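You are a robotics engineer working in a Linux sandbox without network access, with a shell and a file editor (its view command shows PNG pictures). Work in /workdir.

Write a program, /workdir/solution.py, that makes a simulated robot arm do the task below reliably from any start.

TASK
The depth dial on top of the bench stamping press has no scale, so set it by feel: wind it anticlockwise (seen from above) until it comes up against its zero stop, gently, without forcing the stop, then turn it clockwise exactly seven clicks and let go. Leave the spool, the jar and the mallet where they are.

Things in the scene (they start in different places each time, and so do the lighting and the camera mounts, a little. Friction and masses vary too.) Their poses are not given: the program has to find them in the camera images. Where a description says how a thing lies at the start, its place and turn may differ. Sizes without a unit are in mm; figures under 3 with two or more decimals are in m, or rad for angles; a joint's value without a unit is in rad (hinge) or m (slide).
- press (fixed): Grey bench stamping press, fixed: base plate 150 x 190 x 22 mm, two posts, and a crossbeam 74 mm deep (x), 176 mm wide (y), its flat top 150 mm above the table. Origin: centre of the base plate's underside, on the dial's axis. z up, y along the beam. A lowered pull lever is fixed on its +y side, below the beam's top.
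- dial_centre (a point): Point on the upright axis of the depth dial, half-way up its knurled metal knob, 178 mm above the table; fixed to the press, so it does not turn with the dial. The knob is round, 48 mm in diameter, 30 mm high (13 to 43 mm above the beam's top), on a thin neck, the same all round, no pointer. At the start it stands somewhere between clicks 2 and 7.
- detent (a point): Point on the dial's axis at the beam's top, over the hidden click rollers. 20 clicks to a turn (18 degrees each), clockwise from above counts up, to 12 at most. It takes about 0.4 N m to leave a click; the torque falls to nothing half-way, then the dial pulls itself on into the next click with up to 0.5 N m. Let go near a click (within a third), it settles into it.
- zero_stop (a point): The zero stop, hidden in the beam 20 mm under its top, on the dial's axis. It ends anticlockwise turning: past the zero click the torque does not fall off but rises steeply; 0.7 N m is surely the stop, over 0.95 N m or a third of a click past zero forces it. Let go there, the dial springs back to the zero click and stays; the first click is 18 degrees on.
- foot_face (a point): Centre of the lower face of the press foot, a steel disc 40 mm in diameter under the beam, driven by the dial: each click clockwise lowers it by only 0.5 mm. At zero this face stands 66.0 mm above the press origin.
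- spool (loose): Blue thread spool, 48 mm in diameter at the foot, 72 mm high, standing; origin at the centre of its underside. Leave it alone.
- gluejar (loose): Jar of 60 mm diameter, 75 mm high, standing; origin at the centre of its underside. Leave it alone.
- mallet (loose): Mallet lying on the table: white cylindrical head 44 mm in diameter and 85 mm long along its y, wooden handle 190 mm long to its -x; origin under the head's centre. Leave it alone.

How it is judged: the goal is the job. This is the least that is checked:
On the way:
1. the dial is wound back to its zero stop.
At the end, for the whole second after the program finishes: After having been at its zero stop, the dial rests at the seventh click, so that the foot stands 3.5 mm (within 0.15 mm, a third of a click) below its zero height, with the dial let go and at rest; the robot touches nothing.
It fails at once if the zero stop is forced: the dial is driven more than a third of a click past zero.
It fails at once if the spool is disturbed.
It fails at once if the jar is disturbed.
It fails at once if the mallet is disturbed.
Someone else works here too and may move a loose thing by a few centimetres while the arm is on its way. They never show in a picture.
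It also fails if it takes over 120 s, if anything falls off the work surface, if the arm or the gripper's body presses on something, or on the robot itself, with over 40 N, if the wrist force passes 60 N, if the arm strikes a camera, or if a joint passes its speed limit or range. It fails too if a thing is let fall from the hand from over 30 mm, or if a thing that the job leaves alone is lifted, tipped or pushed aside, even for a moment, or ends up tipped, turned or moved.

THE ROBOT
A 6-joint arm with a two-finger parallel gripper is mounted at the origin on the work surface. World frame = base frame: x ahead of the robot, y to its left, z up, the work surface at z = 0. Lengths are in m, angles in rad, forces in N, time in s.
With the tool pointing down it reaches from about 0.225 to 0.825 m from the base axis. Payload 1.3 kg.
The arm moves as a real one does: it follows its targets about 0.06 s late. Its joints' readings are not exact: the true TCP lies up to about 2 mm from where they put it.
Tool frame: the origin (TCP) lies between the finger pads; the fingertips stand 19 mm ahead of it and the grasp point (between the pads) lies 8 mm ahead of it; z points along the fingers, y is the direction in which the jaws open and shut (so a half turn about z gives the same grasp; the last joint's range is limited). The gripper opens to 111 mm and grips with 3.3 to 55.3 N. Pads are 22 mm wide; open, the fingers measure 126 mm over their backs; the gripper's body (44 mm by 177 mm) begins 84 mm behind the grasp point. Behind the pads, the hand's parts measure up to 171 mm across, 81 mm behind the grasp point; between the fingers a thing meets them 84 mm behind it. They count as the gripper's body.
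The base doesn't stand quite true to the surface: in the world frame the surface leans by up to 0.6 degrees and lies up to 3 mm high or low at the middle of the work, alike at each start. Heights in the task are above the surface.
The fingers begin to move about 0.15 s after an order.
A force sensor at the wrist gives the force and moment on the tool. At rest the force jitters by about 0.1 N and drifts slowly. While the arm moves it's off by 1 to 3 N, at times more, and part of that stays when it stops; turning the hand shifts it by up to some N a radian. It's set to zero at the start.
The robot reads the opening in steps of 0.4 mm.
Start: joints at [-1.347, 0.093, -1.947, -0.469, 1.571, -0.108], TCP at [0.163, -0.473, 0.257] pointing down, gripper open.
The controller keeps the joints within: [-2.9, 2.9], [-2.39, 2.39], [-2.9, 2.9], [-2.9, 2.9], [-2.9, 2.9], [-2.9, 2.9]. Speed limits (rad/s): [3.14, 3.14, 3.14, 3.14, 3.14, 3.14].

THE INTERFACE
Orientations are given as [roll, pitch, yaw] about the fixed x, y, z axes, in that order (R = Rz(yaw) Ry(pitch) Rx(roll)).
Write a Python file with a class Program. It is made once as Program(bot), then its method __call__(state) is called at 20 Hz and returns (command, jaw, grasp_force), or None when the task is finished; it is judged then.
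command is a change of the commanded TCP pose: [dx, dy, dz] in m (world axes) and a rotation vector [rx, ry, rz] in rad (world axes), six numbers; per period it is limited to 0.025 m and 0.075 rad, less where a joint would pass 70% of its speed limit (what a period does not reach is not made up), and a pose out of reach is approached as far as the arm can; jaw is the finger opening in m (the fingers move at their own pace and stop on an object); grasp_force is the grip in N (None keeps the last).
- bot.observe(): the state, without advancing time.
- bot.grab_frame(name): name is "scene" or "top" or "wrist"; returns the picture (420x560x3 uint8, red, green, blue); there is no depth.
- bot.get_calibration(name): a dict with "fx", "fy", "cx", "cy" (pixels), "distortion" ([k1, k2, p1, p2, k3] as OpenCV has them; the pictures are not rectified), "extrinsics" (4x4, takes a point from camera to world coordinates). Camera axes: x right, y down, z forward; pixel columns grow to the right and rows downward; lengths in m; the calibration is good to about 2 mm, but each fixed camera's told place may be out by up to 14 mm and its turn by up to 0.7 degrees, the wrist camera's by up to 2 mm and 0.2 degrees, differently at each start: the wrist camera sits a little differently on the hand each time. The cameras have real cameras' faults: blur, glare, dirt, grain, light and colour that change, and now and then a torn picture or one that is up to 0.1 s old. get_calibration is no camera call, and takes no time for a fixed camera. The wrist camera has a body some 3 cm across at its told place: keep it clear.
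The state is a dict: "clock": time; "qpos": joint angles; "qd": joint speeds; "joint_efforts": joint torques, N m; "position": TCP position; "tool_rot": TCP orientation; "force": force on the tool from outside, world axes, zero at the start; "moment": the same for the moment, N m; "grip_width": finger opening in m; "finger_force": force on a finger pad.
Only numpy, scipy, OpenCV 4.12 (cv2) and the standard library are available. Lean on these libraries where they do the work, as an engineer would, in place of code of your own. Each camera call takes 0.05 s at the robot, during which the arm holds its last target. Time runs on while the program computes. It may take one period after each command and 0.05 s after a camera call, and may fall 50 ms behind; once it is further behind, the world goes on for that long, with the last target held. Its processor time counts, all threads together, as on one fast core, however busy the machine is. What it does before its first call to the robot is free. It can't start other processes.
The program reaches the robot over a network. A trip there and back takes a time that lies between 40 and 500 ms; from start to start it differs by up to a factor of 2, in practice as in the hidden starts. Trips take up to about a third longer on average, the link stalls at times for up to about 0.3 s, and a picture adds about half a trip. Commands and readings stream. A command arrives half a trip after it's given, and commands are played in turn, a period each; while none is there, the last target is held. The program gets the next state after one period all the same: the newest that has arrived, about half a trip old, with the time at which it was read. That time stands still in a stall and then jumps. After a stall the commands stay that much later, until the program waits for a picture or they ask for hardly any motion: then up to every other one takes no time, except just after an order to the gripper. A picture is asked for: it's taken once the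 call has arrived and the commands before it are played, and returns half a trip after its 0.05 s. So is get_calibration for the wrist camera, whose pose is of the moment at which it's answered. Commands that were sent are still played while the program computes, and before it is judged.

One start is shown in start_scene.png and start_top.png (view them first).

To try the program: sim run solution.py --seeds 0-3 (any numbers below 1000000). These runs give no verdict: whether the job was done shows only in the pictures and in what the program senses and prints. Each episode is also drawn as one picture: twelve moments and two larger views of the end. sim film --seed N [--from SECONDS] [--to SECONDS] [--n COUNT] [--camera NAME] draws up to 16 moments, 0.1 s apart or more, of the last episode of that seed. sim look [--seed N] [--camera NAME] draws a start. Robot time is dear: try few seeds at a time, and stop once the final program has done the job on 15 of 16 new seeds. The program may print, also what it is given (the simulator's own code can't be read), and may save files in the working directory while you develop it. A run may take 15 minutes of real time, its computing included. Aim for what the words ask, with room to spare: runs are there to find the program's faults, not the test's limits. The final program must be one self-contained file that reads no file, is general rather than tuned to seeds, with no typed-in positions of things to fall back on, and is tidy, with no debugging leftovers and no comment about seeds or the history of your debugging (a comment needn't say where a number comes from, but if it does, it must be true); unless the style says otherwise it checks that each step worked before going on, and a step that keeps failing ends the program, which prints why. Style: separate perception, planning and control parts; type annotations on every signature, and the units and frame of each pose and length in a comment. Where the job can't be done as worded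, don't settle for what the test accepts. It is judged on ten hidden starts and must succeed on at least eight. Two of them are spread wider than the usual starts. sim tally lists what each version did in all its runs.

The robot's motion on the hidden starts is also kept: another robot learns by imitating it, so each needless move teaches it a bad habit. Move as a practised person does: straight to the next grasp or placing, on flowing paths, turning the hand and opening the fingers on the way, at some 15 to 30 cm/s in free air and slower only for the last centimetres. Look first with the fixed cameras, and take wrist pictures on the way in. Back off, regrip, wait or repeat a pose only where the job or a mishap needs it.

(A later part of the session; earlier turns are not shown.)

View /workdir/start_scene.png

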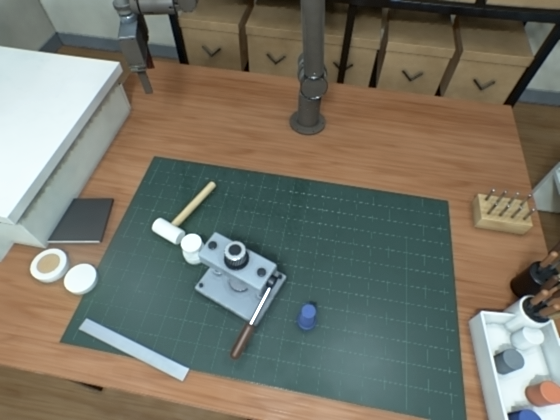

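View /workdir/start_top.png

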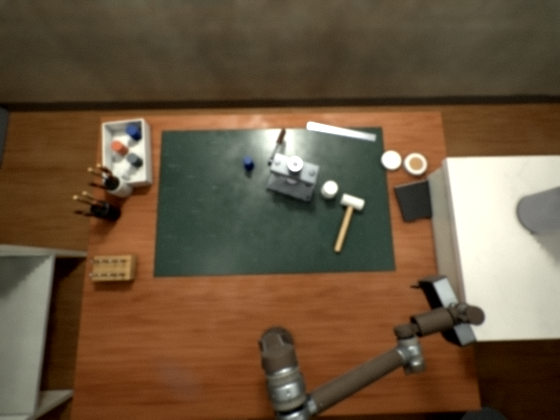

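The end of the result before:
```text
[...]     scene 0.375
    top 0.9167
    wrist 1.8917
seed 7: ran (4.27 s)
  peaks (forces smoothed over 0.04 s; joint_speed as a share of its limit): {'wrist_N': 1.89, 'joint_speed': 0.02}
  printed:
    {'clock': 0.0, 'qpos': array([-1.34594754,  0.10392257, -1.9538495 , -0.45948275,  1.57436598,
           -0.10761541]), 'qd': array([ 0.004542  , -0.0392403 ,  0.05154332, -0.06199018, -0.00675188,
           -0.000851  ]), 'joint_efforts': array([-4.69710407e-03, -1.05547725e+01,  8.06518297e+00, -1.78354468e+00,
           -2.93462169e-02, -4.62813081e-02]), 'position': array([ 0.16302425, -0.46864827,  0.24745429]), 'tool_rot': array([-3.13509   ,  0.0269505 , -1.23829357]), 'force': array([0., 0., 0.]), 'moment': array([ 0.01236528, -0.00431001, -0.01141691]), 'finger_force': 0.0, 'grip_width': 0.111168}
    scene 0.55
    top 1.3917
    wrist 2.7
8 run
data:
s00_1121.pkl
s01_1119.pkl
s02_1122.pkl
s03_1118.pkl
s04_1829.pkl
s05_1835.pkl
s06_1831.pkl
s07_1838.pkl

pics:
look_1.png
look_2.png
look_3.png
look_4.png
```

```bash
cd /workdir; cat > v.py <<'E'
import pickle,glob,cv2,numpy as np
np.set_printoptions(precision=4,suppress=True)
from scipy.spatial.transform import Rotation as R
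fs=sorted(glob.glob('data/s*.pkl'))
D=[pickle.load(open(f,'rb')) for f in fs]
for n in ['scene','top','wrist']:
    im=[d[n][0][:,:,::-1] for d in D]
    cv2.imwrite(f'pics/all_{n}.png',np.vstack([np.hstack(im[i:i+3]+[im[0]*0]*(3-len(im[i:i+3]))) for i in range(0,8,3)]))
for d in D:
    s=d['state'];T=np.eye(4);T[:3,:3]=R.from_euler('xyz',s['tool_rot']).as_matrix();T[:3,3]=s['position']
    X=np.linalg.inv(T)@d['wrist'][1]['extrinsics']
    print(s['position'],s['tool_rot'],s['qpos'],X[:3,3],R.from_matrix(X[:3,:3]).as_euler('xyz',degrees=True), d['scene'][1]['extrinsics'][:3,3], d['top'][1]['extrinsics'][:3,3])
print(X)
E
python3 v.py
```

View /workdir/pics/all_scene.png

View /workdir/pics/all_top.png

```text
[ 0.1631 -0.4683  0.2469] [-3.1351  0.0287 -1.2378] [-1.3455  0.1044 -1.9544 -0.4588  1.5742 -0.1076] [ 0.0852 -0.0074 -0.1469] [-17.1803   0.0351  89.9847] [1.0056 0.0554 0.9117] [ 0.2639 -0.024   1.2652]
[ 0.1631 -0.4682  0.2468] [-3.1351  0.0288 -1.2379] [-1.3455  0.1044 -1.9545 -0.4587  1.5741 -0.1076] [ 0.0852 -0.0074 -0.1469] [-17.1804   0.0349  89.985 ] [1.0179 0.0733 0.9375] [ 0.2944 -0.0272  1.2787]
[ 0.1632 -0.4684  0.2471] [-3.1352  0.028  -1.2378] [-1.3455  0.1042 -1.9542 -0.459   1.5742 -0.1076] [ 0.0852 -0.0074 -0.1469] [-17.1803   0.0351  89.985 ] [1.0161 0.087  0.9357] [ 0.2823 -0.0109  1.2795]
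[ 0.1631 -0.4682  0.2468] [-3.1351  0.0289 -1.2378] [-1.3455  0.1044 -1.9545 -0.4587  1.5742 -0.1076] [ 0.0852 -0.0074 -0.1469] [-17.1803   0.035   89.9851] [0.9993 0.0743 0.9578] [ 0.2913 -0.0375  1.2505]
[ 0.1631 -0.4683  0.2469] [-3.1351  0.0287 -1.2378] [-1.3455  0.1044 -1.9544 -0.4588  1.5742 -0.1076] [ 0.0853 -0.0074 -0.147 ] [-17.1736   0.0362  89.9848] [1.0146 0.096  0.9441] [ 0.2666 -0.0383  1.265 ]
[ 0.1632 -0.4684  0.2472] [-3.1352  0.0277 -1.2378] [-1.3455  0.1041 -1.9541 -0.4592  1.5742 -0.1076] [ 0.0852 -0.0074 -0.1469] [-17.1801   0.035   89.9849] [1.0029 0.0753 0.9492] [ 0.3016 -0.0388  1.2632]
[ 0.1631 -0.4683  0.2469] [-3.1351  0.0286 -1.2379] [-1.3455  0.1043 -1.9544 -0.4588  1.5741 -0.1076] [ 0.0852 -0.0074 -0.1469] [-17.1803   0.035   89.9849] [1.0095 0.0672 0.9403] [ 0.278  -0.0147  1.2552]
[ 0.1631 -0.4683  0.247 ] [-3.1351  0.0284 -1.2378] [-1.3455  0.1043 -1.9543 -0.4589  1.5742 -0.1076] [ 0.0852 -0.0074 -0.1469] [-17.1853   0.0345  89.9851] [0.9914 0.0639 0.9137] [ 0.2587 -0.0376  1.2512]
[[ 0.0003 -0.9554 -0.2955  0.0852]
 [ 1.      0.0001  0.0007 -0.0074]
 [-0.0006 -0.2955  0.9554 -0.1469]
 [ 0.      0.      0.      1.    ]]
```

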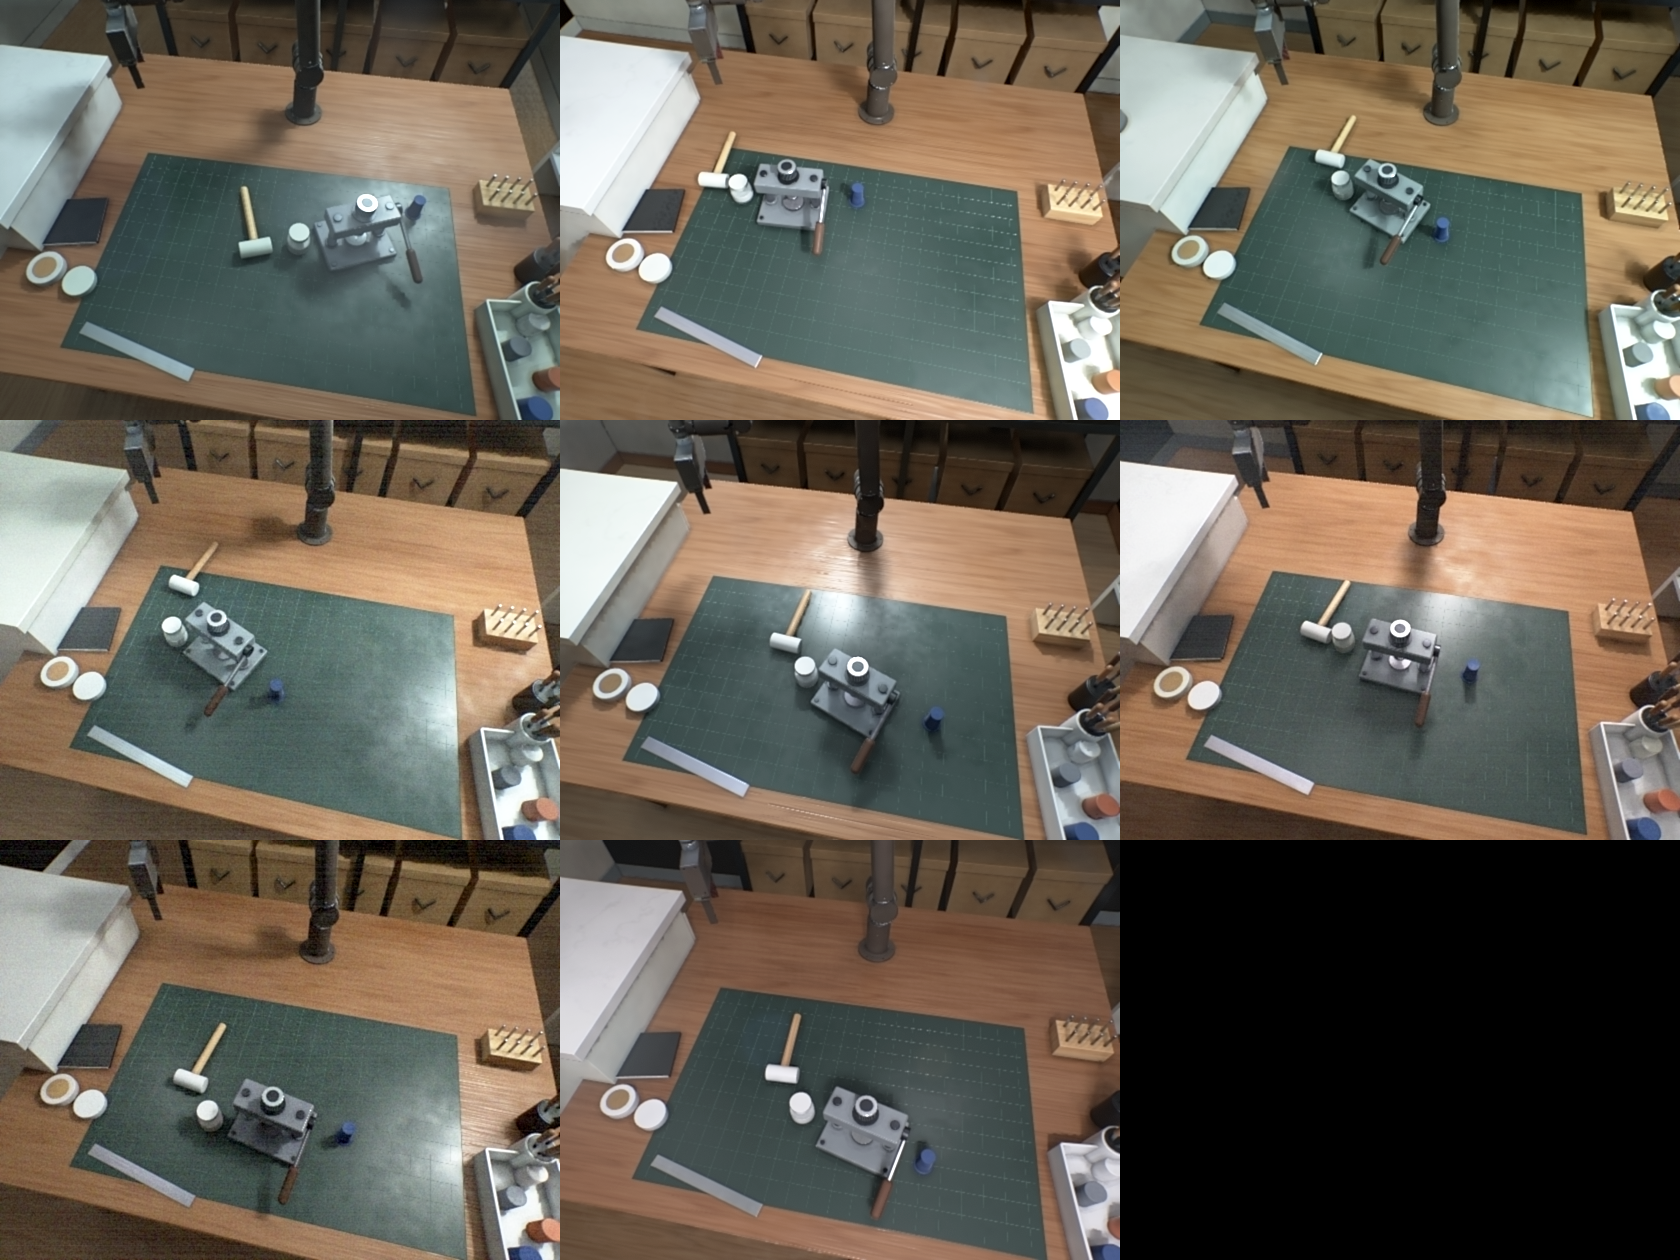

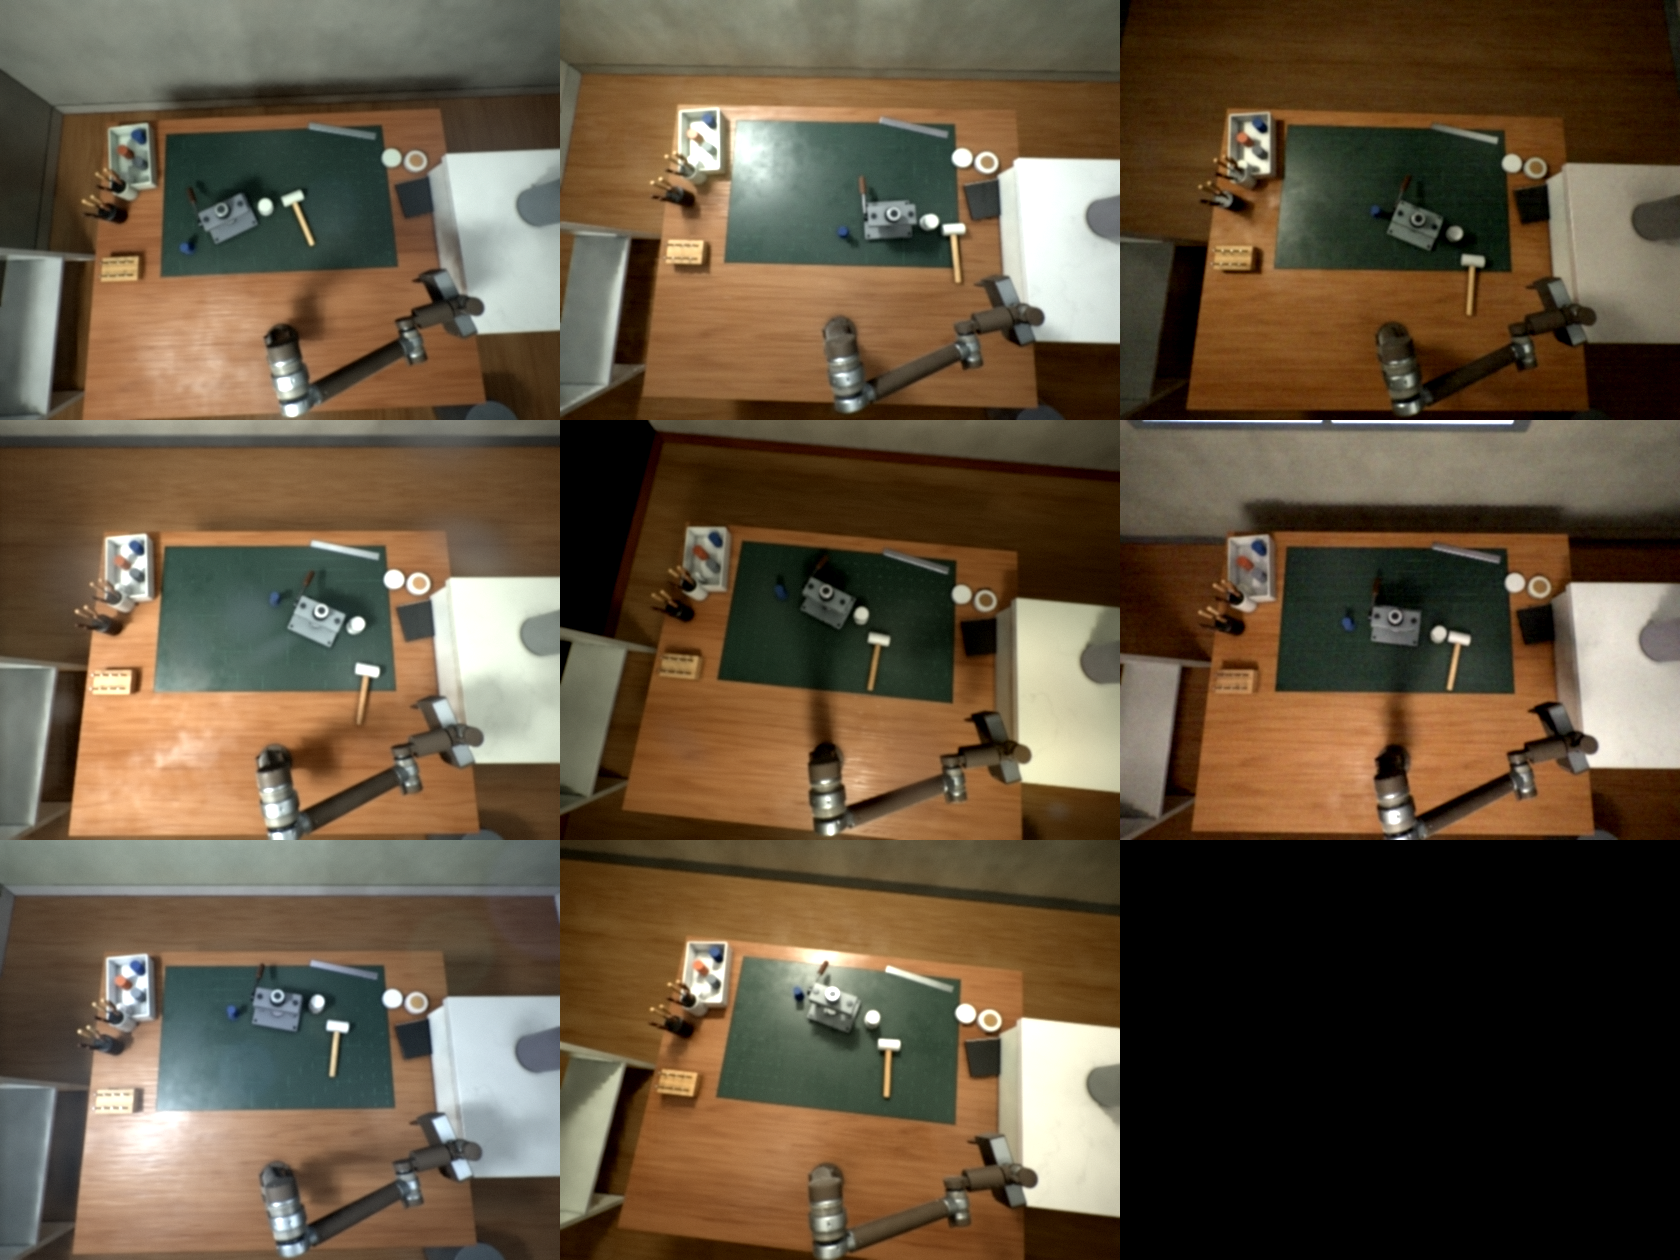

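```bash
cd /workdir; cat > v2.py <<'E'
import pickle,glob,cv2,numpy as np
fs=sorted(glob.glob('data/s*.pkl'))
D=[pickle.load(open(f,'rb')) for f in fs]
sc=[(367,203),(226,166),(267,171),(217,198),(297,246),(280,208),(273,257),(307,265)]
def K(c): return np.array([[c['fx'],0,c['cx']],[0,c['fy'],c['cy']],[0,0,1]])
def proj(c,P):
    T=np.linalg.inv(c['extrinsics']);return cv2.projectPoints(P.reshape(-1,3),cv2.Rodrigues(T[:3,:3])[0],T[:3,3],K(c),c['distortion'])[0].reshape(P.shape[:-1]+(2,))
rows=[[],[]]
for d,p in zip(D,sc):
    c=d['scene'][1];u=cv2.undistortPoints(np.array([[p]],float),K(c),c['distortion']).ravel();E=c['extrinsics'];r=E[:3,:3]@[*u,1];P=E[:3,3]+r*(0.193-E[2,3])/r[2];print(P)
    g=np.linspace(-.13,.13,400);X,Y=np.meshgrid(g,g,indexing='ij');G=np.dstack([X+P[0],Y+P[1],X*0+.193])
    for i,n in enumerate(['scene','top']):
        m=proj(d[n][1],G).astype('f4');rows[i].append(cv2.remap(d[n][0],m,None,cv2.INTER_CUBIC)[:,:,::-1])
cv2.imwrite('pics/z.png',np.vstack([np.hstack(rows[0][:4]),np.hstack(rows[1][:4]),np.hstack(rows[0][4:]),np.hstack(rows[1][4:])]))
E
python3 v2.py
```

View /workdir/pics/z.png

```text
[0.49859033 0.19485102 0.193     ]
[ 0.45541909 -0.1820103   0.193     ]
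[ 0.44831507 -0.07094692  0.193     ]
[ 0.52817256 -0.16873493  0.193     ]
[0.60687892 0.06055912 0.193     ]
[ 0.53705387 -0.00265545  0.193     ]
[ 0.67277762 -0.01231281  0.193     ]
[0.66579591 0.06053262 0.193     ]
```

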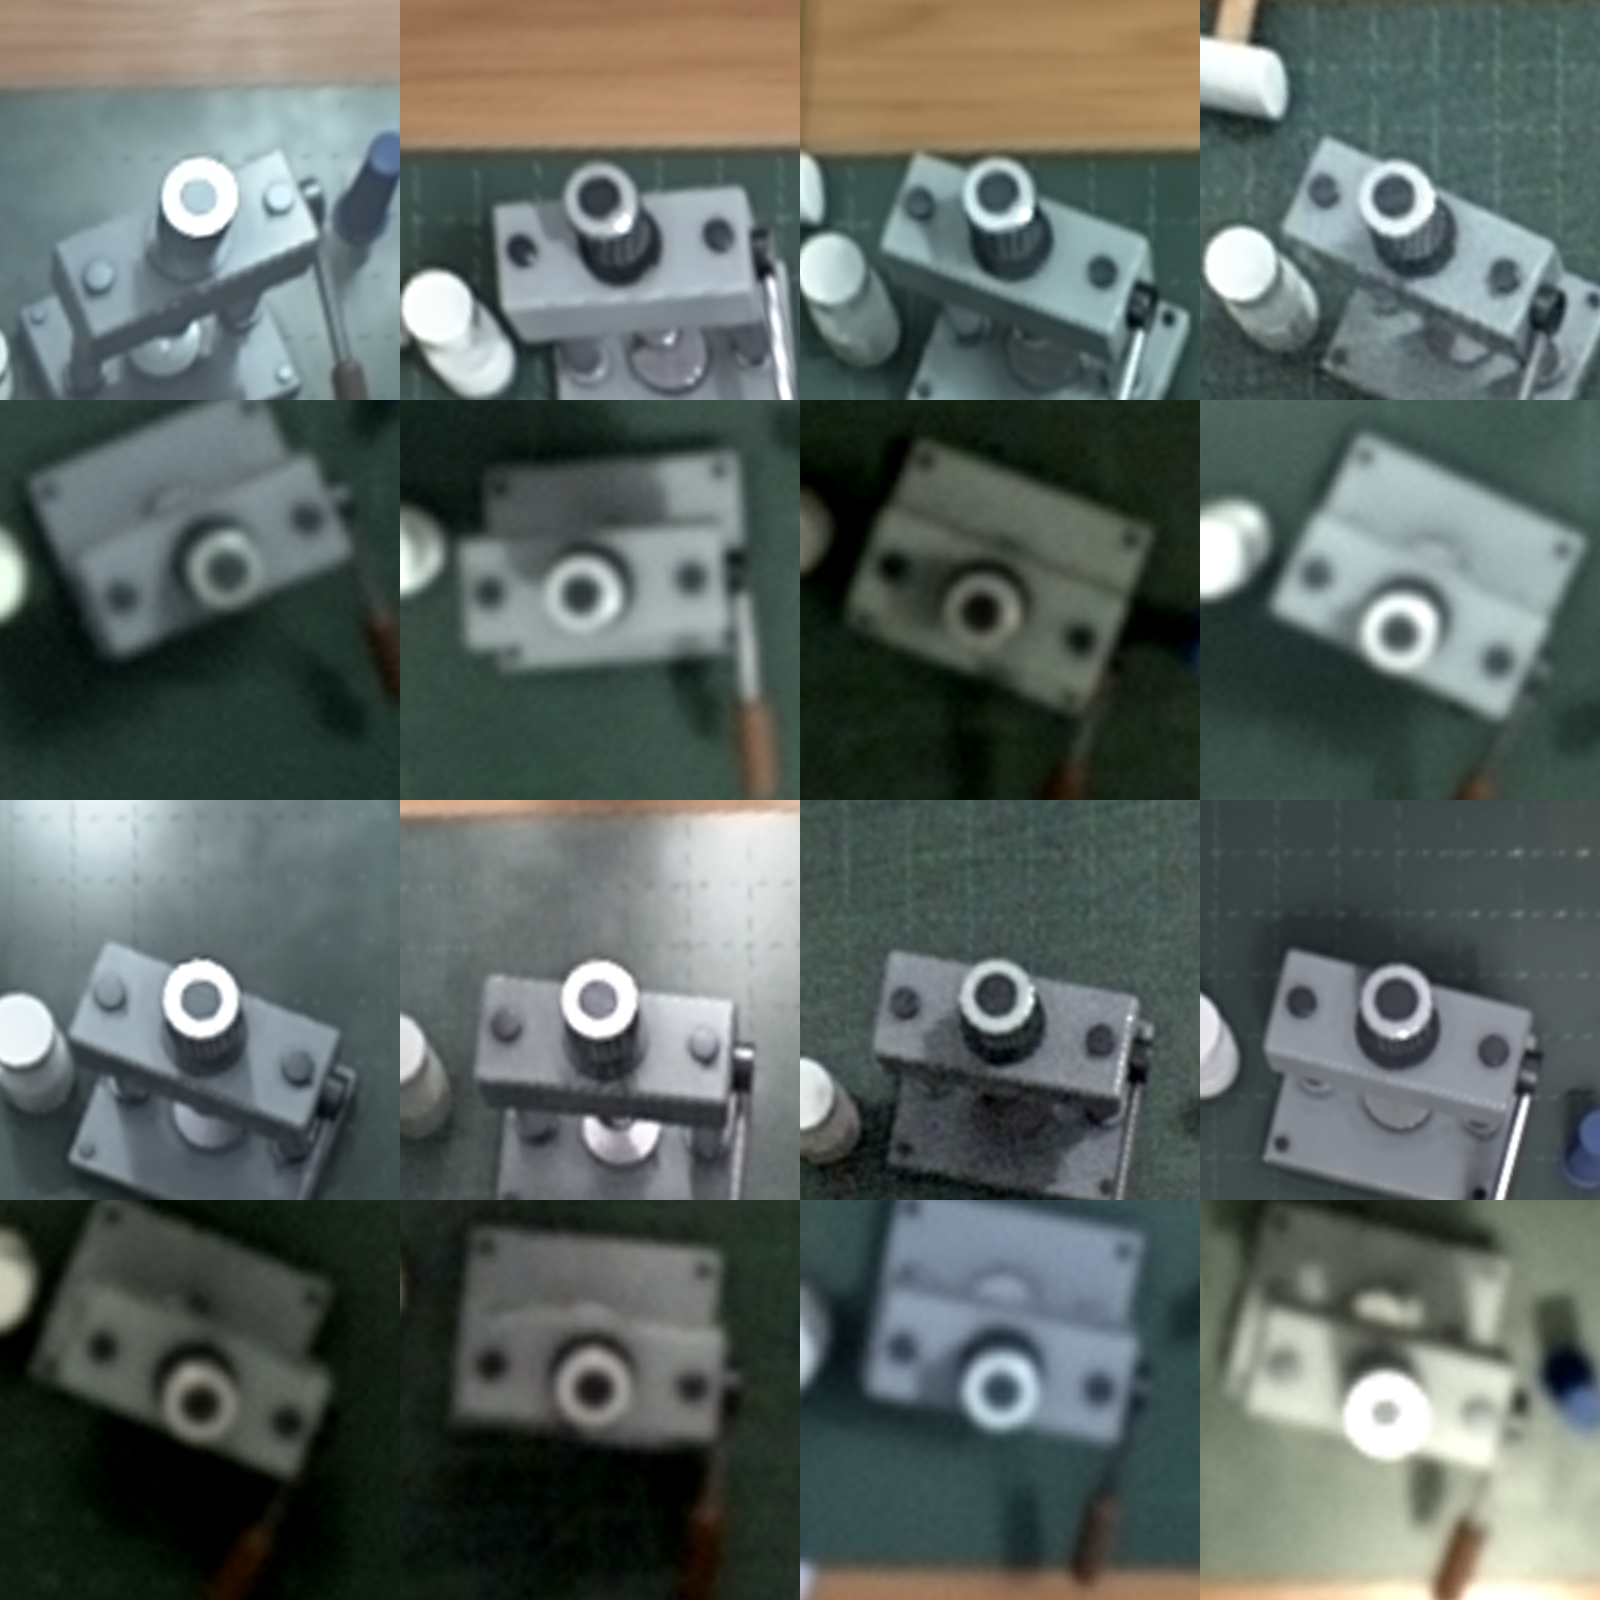

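```bash
cd /workdir; cat > v3.py <<'E'
import pickle,glob,cv2,numpy as np,time
np.set_printoptions(precision=3,suppress=True)
D=[pickle.load(open(f,'rb')) for f in sorted(glob.glob('data/s*.pkl'))]
def K(c): return np.array([[c['fx'],0,c['cx']],[0,c['fy'],c['cy']],[0,0,1]])
def rect(im,c,o,size,step,z=.193):
    T=np.linalg.inv(c['extrinsics'])
    H=T[:3]@np.array([[step,0,o[0]],[0,step,o[1]],[0,0,z],[0,0,1]])
    mx,my=cv2.initUndistortRectifyMap(K(c),c['distortion'],np.linalg.inv(H),np.eye(3),size,cv2.CV_32FC1)
    return cv2.remap(cv2.cvtColor(im,cv2.COLOR_RGB2GRAY).astype('f4'),mx,my,cv2.INTER_LINEAR,borderMode=cv2.BORDER_REPLICATE)
def score(g,step):
    n=int(round(.031/step));a=np.arange(-n,n+1)*step;r=np.hypot(*np.meshgrid(a,a))
    out=[]
    for lo,hi,e,s in[(0,.021,.013,1),(.016,.030,.024,-1)]:
        m=((r>=lo)&(r<=hi)).astype('f4');t=np.tanh(s*(r-e)/.002).astype('f4');m/=m.sum();t=(t-(t*m).sum());t/=np.sqrt((t*t*m).sum())
        mu=cv2.filter2D(g,-1,m);v=cv2.filter2D(g*g,-1,m)-mu*mu
        out.append(cv2.filter2D(g,-1,t*m)/np.sqrt(np.maximum(v,0)+9))
    return np.sqrt(np.maximum(out[0],0)*np.maximum(out[1],0))
for d in D:
    t=time.time();o=np.array([.2,-.5]);st=.002
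    S=[score(rect(*d[n],o,(330,500),st),st) for n in['scene','top']]
    k=cv2.getStructuringElement(cv2.MORPH_ELLIPSE,(41,41))
    J=S[0]*cv2.dilate(S[1],k)
    res=[]
    for A in S+[J]:
        A=A.copy();_,m,_,p=cv2.minMaxLoc(A);cv2.circle(A,p,15,0,-1);res.append((o+st*np.array(p),round(m,2),round(float(A.max()),2)))
    print(*res,time.time()-t)
def ray(c,p):
    u=cv2.undistortPoints(np.array([[p]],float),K(c),c['distortion']).ravel();E=c['extrinsics'];r=E[:3,:3]@[*u,1];return E[:3,3],r/np.linalg.norm(r)
d=D[0]
for a,b in[((108,57),(449,333)),((17,219),(443,156))]:
    (o1,r1),(o2,r2)=ray(d['scene'][1],a),ray(d['top'][1],b)
    s=np.linalg.lstsq(np.c_[r1,-r2],o2-o1)[0];print(o1+s[0]*r1,o2+s[1]*r2)
E
python3 v3.py
```

```text
(array([0.496, 0.194]), 0.89, 0.45) (array([0.478, 0.212]), 0.79, 0.47) (array([0.496, 0.194]), 0.71, 0.31) 0.11194086074829102
(array([ 0.456, -0.182]), 0.87, 0.54) (array([ 0.454, -0.194]), 0.86, 0.46) (array([ 0.456, -0.182]), 0.75, 0.22) 0.09500908851623535
(array([ 0.444, -0.072]), 0.91, 0.47) (array([ 0.458, -0.082]), 0.8, 0.47) (array([ 0.444, -0.072]), 0.73, 0.29) 0.0934603214263916
(array([ 0.526, -0.172]), 0.9, 0.48) (array([ 0.55 , -0.168]), 0.92, 0.47) (array([ 0.526, -0.172]), 0.83, 0.28) 0.09243083000183105
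(array([0.606, 0.062]), 0.94, 0.47) (array([0.61 , 0.062]), 0.87, 0.59) (array([0.606, 0.062]), 0.82, 0.24) 0.09272909164428711
(array([ 0.536, -0.004]), 0.95, 0.61) (array([ 0.53 , -0.006]), 0.92, 0.68) (array([ 0.536, -0.004]), 0.88, 0.19) 0.09530258178710938
(array([ 0.67 , -0.014]), 0.93, 0.46) (array([ 0.666, -0.012]), 0.92, 0.7) (array([ 0.67 , -0.014]), 0.86, 0.27) 0.0967247486114502
(array([0.666, 0.058]), 0.91, 0.44) (array([0.676, 0.052]), 0.66, 0.49) (array([0.666, 0.058]), 0.61, 0.21) 0.10049986839294434
[ 0.059 -0.629  0.179] [ 0.026 -0.552  0.15 ]
[ 0.65  -0.616  0.156] [ 0.652 -0.618  0.157]
```

```bash
cd /workdir; cat > exp.py <<'E'
import numpy as np, cv2, pickle, os
from scipy.spatial.transform import Rotation as Rot
np.set_printoptions(precision=4,suppress=True)
def K(c): return np.array([[c['fx'],0,c['cx']],[0,c['fy'],c['cy']],[0,0,1]])
def rect(im,c,o,size,step,z=.193):
    T=np.linalg.inv(c['extrinsics'])
    H=T[:3]@np.array([[step,0,o[0]],[0,step,o[1]],[0,0,z],[0,0,1]])
    mx,my=cv2.initUndistortRectifyMap(K(c),c['distortion'],np.linalg.inv(H),np.eye(3),size,cv2.CV_32FC1)
    return cv2.remap(cv2.cvtColor(im,cv2.COLOR_RGB2GRAY).astype('f4'),mx,my,cv2.INTER_LINEAR,borderMode=cv2.BORDER_REPLICATE)
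def score(g,step):
    n=int(round(.031/step));a=np.arange(-n,n+1)*step;r=np.hypot(*np.meshgrid(a,a))
    out=[]
    for lo,hi,e,s in[(0,.021,.013,1),(.016,.030,.024,-1)]:
        m=((r>=lo)&(r<=hi)).astype('f4');t=np.tanh(s*(r-e)/.002).astype('f4');m/=m.sum();t=(t-(t*m).sum());t/=np.sqrt((t*t*m).sum())
        mu=cv2.filter2D(g,-1,m);v=cv2.filter2D(g*g,-1,m)-mu*mu
        out.append(cv2.filter2D(g,-1,t*m)/np.sqrt(np.maximum(v,0)+9))
    return np.sqrt(np.maximum(out[0],0)*np.maximum(out[1],0))
class Program:
    def __init__(s,bot):
        s.bot=bot; s.g=s.run(); s.log=[]; s.d={}; s.jaw=.111; s.tag=''; s.f=50
    def __call__(s,st):
        s.st=st
        c=next(s.g,None)
        if c is None:
            s.d['log']=s.log; pickle.dump(s.d,open(f'/workdir/data/e{os.getpid()}.pkl','wb')); print(os.getpid()); return None
        s.log.append((s.tag,st,c))
        s.R=Rot.from_rotvec(c[3:])*s.R; s.p=s.p+c[:3]
        return c,s.jaw,s.f
    def move(s,dp,dr,T):
        n=int(T/.05);t=np.linspace(0,1,n+1);u=np.diff(t**3*(10-15*t+6*t*t))
        for k in u: yield np.r_[dp,dr]*k
    def wait(s,n):
        for _ in range(n): yield np.zeros(6)
    def run(s):
        b=s.bot
        for n in['scene','top']: s.d[n]=(b.grab_frame(n),b.get_calibration(n))
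        o=np.array([.2,-.5]);S=[score(rect(*s.d[n],o,(330,500),.002),.002) for n in['scene','top']]
        J=S[0]*cv2.dilate(S[1],cv2.getStructuringElement(cv2.MORPH_ELLIPSE,(41,41)))
        xy=o+.002*np.array(cv2.minMaxLoc(J)[3])
        st=b.observe();s.p=st['position'].copy();s.R=Rot.from_euler('xyz',[np.pi,0,st['tool_rot'][2]])
        dyaw=np.arctan2(xy[1],xy[0])-np.arctan2(s.p[1],s.p[0])-.45
        s.tag='go'
        yield from s.move(np.r_[xy,.265]-s.p,[0,0,dyaw],3.)
        yield from s.wait(3)
        im=b.grab_frame('wrist');st=b.observe();c=b.get_calibration('wrist');s.d['wrist']=(im,c);s.d['wst']=st;st=b.observe();s.d['wst2']=st
        o=xy-.08;S=score(rect(im,c,o,(320,320),.0005),.0005);_,m,_,p=cv2.minMaxLoc(S);xy2=o+.0005*np.array(p)
        print(xy,xy2,m,st['position'],st['tool_rot'],s.p)
        if m<.5: return
        z=Rot.from_euler('xyz',st['tool_rot']).apply([0,0,1]);tilt=np.cross(z,[0,0,-1])
        s.tag='down';s.jaw=.075
        yield from s.move(np.r_[xy2,.23]-st['position'],tilt,1.)
        yield from s.wait(15)
        st=s.st;print(st['position'],st['tool_rot'])
        s.d['wrist2']=(b.grab_frame('wrist'),b.get_calibration('wrist'))
        yield from s.move(np.r_[xy2,.186]-st['position'],[0,0,0],1.)
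        yield from s.wait(15);print(s.st['position'],s.st['tool_rot'])
        s.tag='grip';s.jaw=.03
        yield from s.wait(40)
        m0=s.st['moment'][2];print(s.st)
        s.tag='ccw'
        for i in range(420):
            if abs(s.st['moment'][2]-m0)>.62: break
            yield np.r_[0,0,0,-s.R.apply([0,0,1])*np.radians(7)*.05]
        s.tag='cw'
        for i in range(130):
            yield np.r_[0,0,0,s.R.apply([0,0,1])*np.radians(20)*.05]
        s.tag='hold'
        yield from s.wait(20)
        s.tag='open';s.jaw=.075
        yield from s.wait(25)
        yield from s.move([0,0,.05],[0,0,0],1.)
E
sim run exp.py --seeds 0-1
```

```text
seed 0: ran (39.91 s, 0.11 s of it while the program computed)
  peaks (forces smoothed over 0.04 s; joint_speed as a share of its limit): {'wrist_N': 12.42, 'joint_speed': 0.4}
  printed:
    [ 0.526 -0.172] [ 0.542 -0.166] 0.8110300302505493 [ 0.5257 -0.1759  0.2751] [-3.1415  0.     -0.7691] [ 0.526 -0.172  0.265]
    [ 0.5421 -0.1663  0.2301] [-3.1416 -0.0005 -0.7694]
    [ 0.542  -0.1657  0.1859] [ 3.1416 -0.0004 -0.7691]
    {'clock': 11.875, 'qpos': array([-0.3914,  0.3383, -1.877 , -0.6446,  1.5629,  0.379 ]), 'qd': array([-0.0003, -0.0004,  0.0006,  0.0016, -0.0001,  0.0003]), 'joint_efforts': array([ 1.6122, -7.4165,  5.3806, -2.587 , -0.0599,  0.0999]), 'position': array([ 0.5413, -0.1671,  0.1859]), 'tool_rot': array([ 3.1343, -0.003 , -0.7704]), 'force': array([-1.4906,  0.4874, -0.1783]), 'moment': array([ 0.082 ,  0.1525, -0.0029]), 'finger_force': 49.90113079547882, 'grip_width': 0.047478}
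    2636
seed 1: ran (32.3 s, 0.11 s of it while the program computed)
  peaks (forces smoothed over 0.04 s; joint_speed as a share of its limit): {'wrist_N': 7.7, 'joint_speed': 0.45}
  printed:
    [0.496 0.194] [0.488  0.1995] 0.7424593567848206 [0.4957 0.1897 0.2759] [-3.1415  0.     -0.0799] [0.496 0.194 0.265]
    [0.4882 0.1993 0.2301] [-3.1414 -0.0004 -0.0804]
    [0.4881 0.1992 0.1859] [ 3.1415 -0.0003 -0.081 ]
    {'clock': 12.2083, 'qpos': array([ 0.2825,  0.256 , -1.9962, -0.6806,  1.564 ,  0.3667]), 'qd': array([-0.0006, -0.0009, -0.0002, -0.0014, -0.0002, -0.    ]), 'joint_efforts': array([ 1.5237, -6.2939,  5.4491, -2.6031,  0.9086,  0.0954]), 'position': array([0.4886, 0.1963, 0.1858]), 'tool_rot': array([ 3.1349, -0.0017, -0.0842]), 'force': array([-2.6557, -0.123 ,  2.3037]), 'moment': array([-0.8499,  0.6186,  0.0296]), 'finger_force': 49.63275237008929, 'grip_width': 0.047478}
    2637
seed 0 drawn, picture: /workdir/pics/film_10_0.png
seed 1 drawn, picture: /workdir/pics/film_10_1.png
2 run
```

```bash
cd /workdir; cat > pl.py <<'E'
import pickle,sys,numpy as np,cv2
import matplotlib; matplotlib.use('Agg'); import matplotlib.pyplot as plt
fig,ax=plt.subplots(5,2,figsize=(20,18));ims=[]
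for j,f in enumerate(sys.argv[1:]):
    d=pickle.load(open(f'data/e{f}.pkl','rb'));L=d['log']
    g=lambda k:np.array([l[1][k] for l in L]);tag=np.array([l[0] for l in L]);t=g('clock')
    for n in['ccw','cw','hold']:
        m=tag==n;ax[0,j].plot(np.degrees(g('qpos')[m,5]),g('moment')[m,2],'.-');ax[1,j].plot(np.degrees(g('qpos')[m,5]),g('joint_efforts')[m,5],'.-')
    ax[2,j].plot(t,g('force'));ax[3,j].plot(t,g('moment'));P=g('position');ax[4,j].plot(t,(P-P[tag=='grip'][0])*1e3);ax[4,j].set_ylim(-6,6)
    ims.append(np.hstack([d['wrist'][0],d['wrist2'][0]])[:,:,::-1])
for a in ax.ravel():a.grid()
plt.tight_layout();plt.savefig('pics/p.png',dpi=90);cv2.imwrite('pics/w.png',np.vstack(ims))
E
python3 pl.py 2636 2637
```

View /workdir/pics/film_10_0.png

```text
Traceback (most recent call last):
  File "/workdir/pl.py", line 2, in <module>
    import matplotlib; matplotlib.use('Agg'); import matplotlib.pyplot as plt
    ^^^^^^^^^^^^^^^^^
ModuleNotFoundError: No module named 'matplotlib'
```

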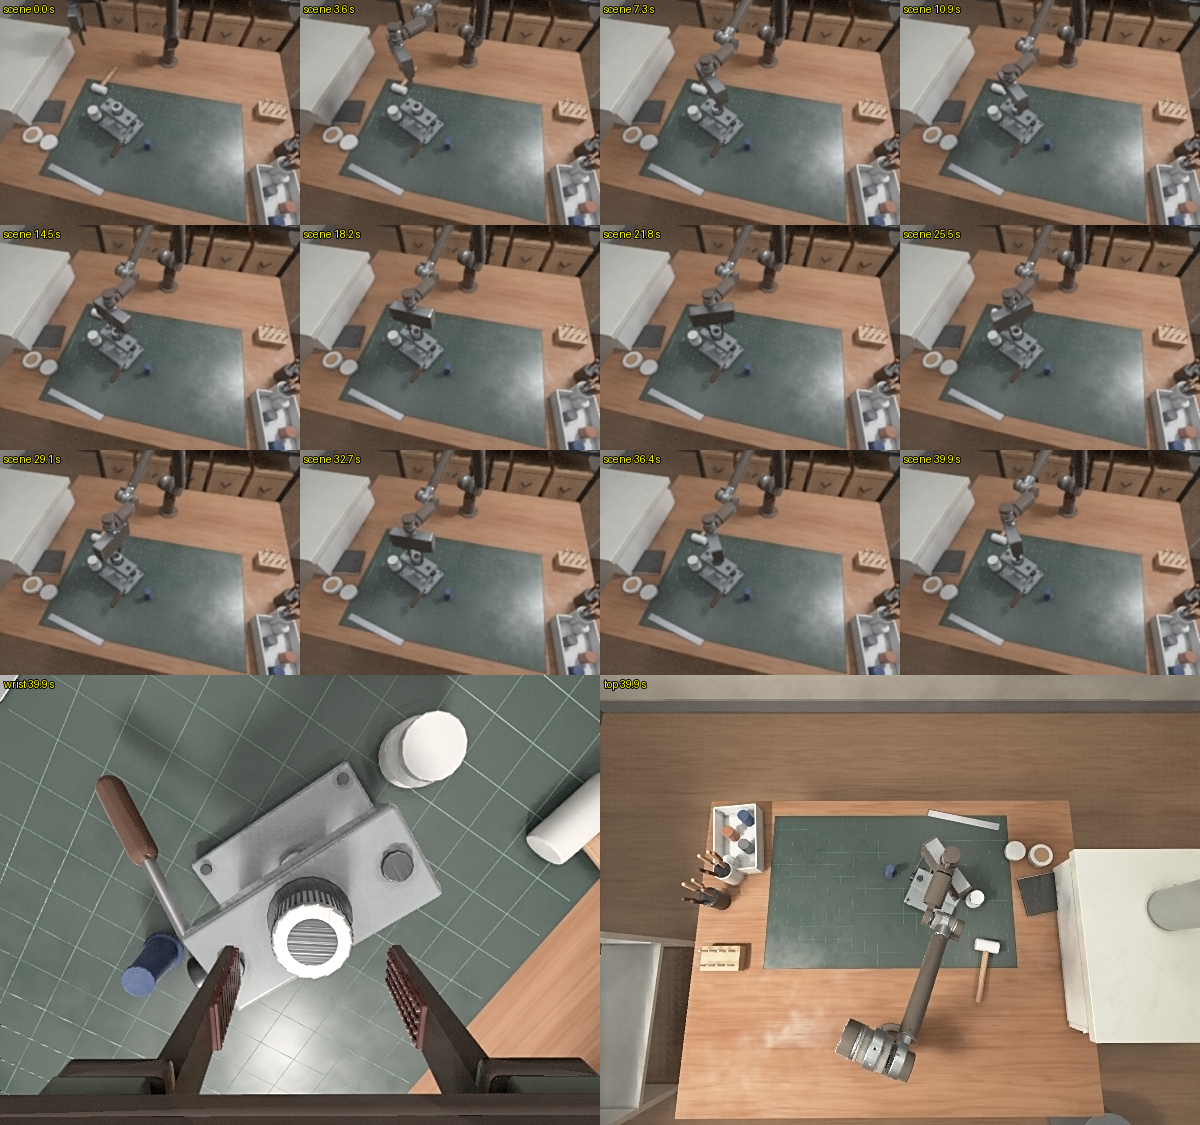

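```bash
cd /workdir; cat > plot.py <<'E'
import cv2,numpy as np
C=[(200,0,0),(0,140,0),(0,0,220),(0,150,200),(150,0,150),(0,0,0)]
def panel(series,title='',w=900,h=300,yl=None):
    im=np.full((h,w,3),255,'u1');series=[s for s in series if len(s[0])]
    if not series: return im
    X=np.concatenate([s[0] for s in series]);Y=np.concatenate([s[1] for s in series])
    x0,x1=X.min(),X.max()+1e-9;y0,y1=yl or (Y.min(),Y.max()+1e-9)
    fx=lambda x:45+(x-x0)/(x1-x0)*(w-55);fy=lambda y:h-20-(y-y0)/(y1-y0)*(h-35)
    def ticks(a,b,n):
        s=10**np.floor(np.log10((b-a)/n));s*=[k for k in(1,2,5,10) if (b-a)/(s*k)<=n][0];return np.arange(np.ceil(a/s)*s,b,s)
    for x in ticks(x0,x1,20):cv2.line(im,(int(fx(x)),0),(int(fx(x)),h-20),(220,)*3);cv2.putText(im,f'{x:.4g}',(int(fx(x))-10,h-5),0,.38,(0,0,0))
    for y in ticks(y0,y1,10):cv2.line(im,(45,int(fy(y))),(w,int(fy(y))),(220,)*3);cv2.putText(im,f'{round(y,6):.3g}',(0,int(fy(y))+4),0,.38,(0,0,0))
    for i,(x,y) in enumerate(series):
        p=np.c_[fx(x),fy(y)].clip(-1e4,1e4).astype('i4');cv2.polylines(im,[p],False,C[i%6],1,cv2.LINE_AA)
        for q in p:cv2.circle(im,tuple(map(int,q)),1,C[i%6],-1)
    cv2.putText(im,title,(50,12),0,.5,(0,0,0));return im
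E
cat > pl.py <<'E'
import pickle,sys,numpy as np,cv2
from plot import panel
ims=[];cols=[]
for j,f in enumerate(sys.argv[1:]):
    d=pickle.load(open(f'data/e{f}.pkl','rb'));L=d['log']
    g=lambda k:np.array([l[1][k] for l in L]);tag=np.array([l[0] for l in L]);t=g('clock');q=np.degrees(g('qpos')[:,5]);P=g('position')
    ms=[tag==n for n in['ccw','cw','hold']]
    cols.append(np.vstack([panel([(q[m],g('moment')[m,2]) for m in ms],'Mz'),panel([(q[m],g('joint_efforts')[m,5]) for m in ms],'eff'),panel([(t,x) for x in g('force').T],'F'),panel([(t,x) for x in g('moment').T],'M'),panel([(t,x) for x in ((P-P[tag=='grip'][0])*1e3).T],'P',yl=(-6,6))]))
    ims.append(np.hstack([d['wrist'][0],d['wrist2'][0]])[:,:,::-1])
cv2.imwrite('pics/p.png',np.hstack(cols));cv2.imwrite('pics/w.png',np.vstack(ims))
E
python3 pl.py 2636 2637
```

View /workdir/pics/p.png

View /workdir/pics/w.png

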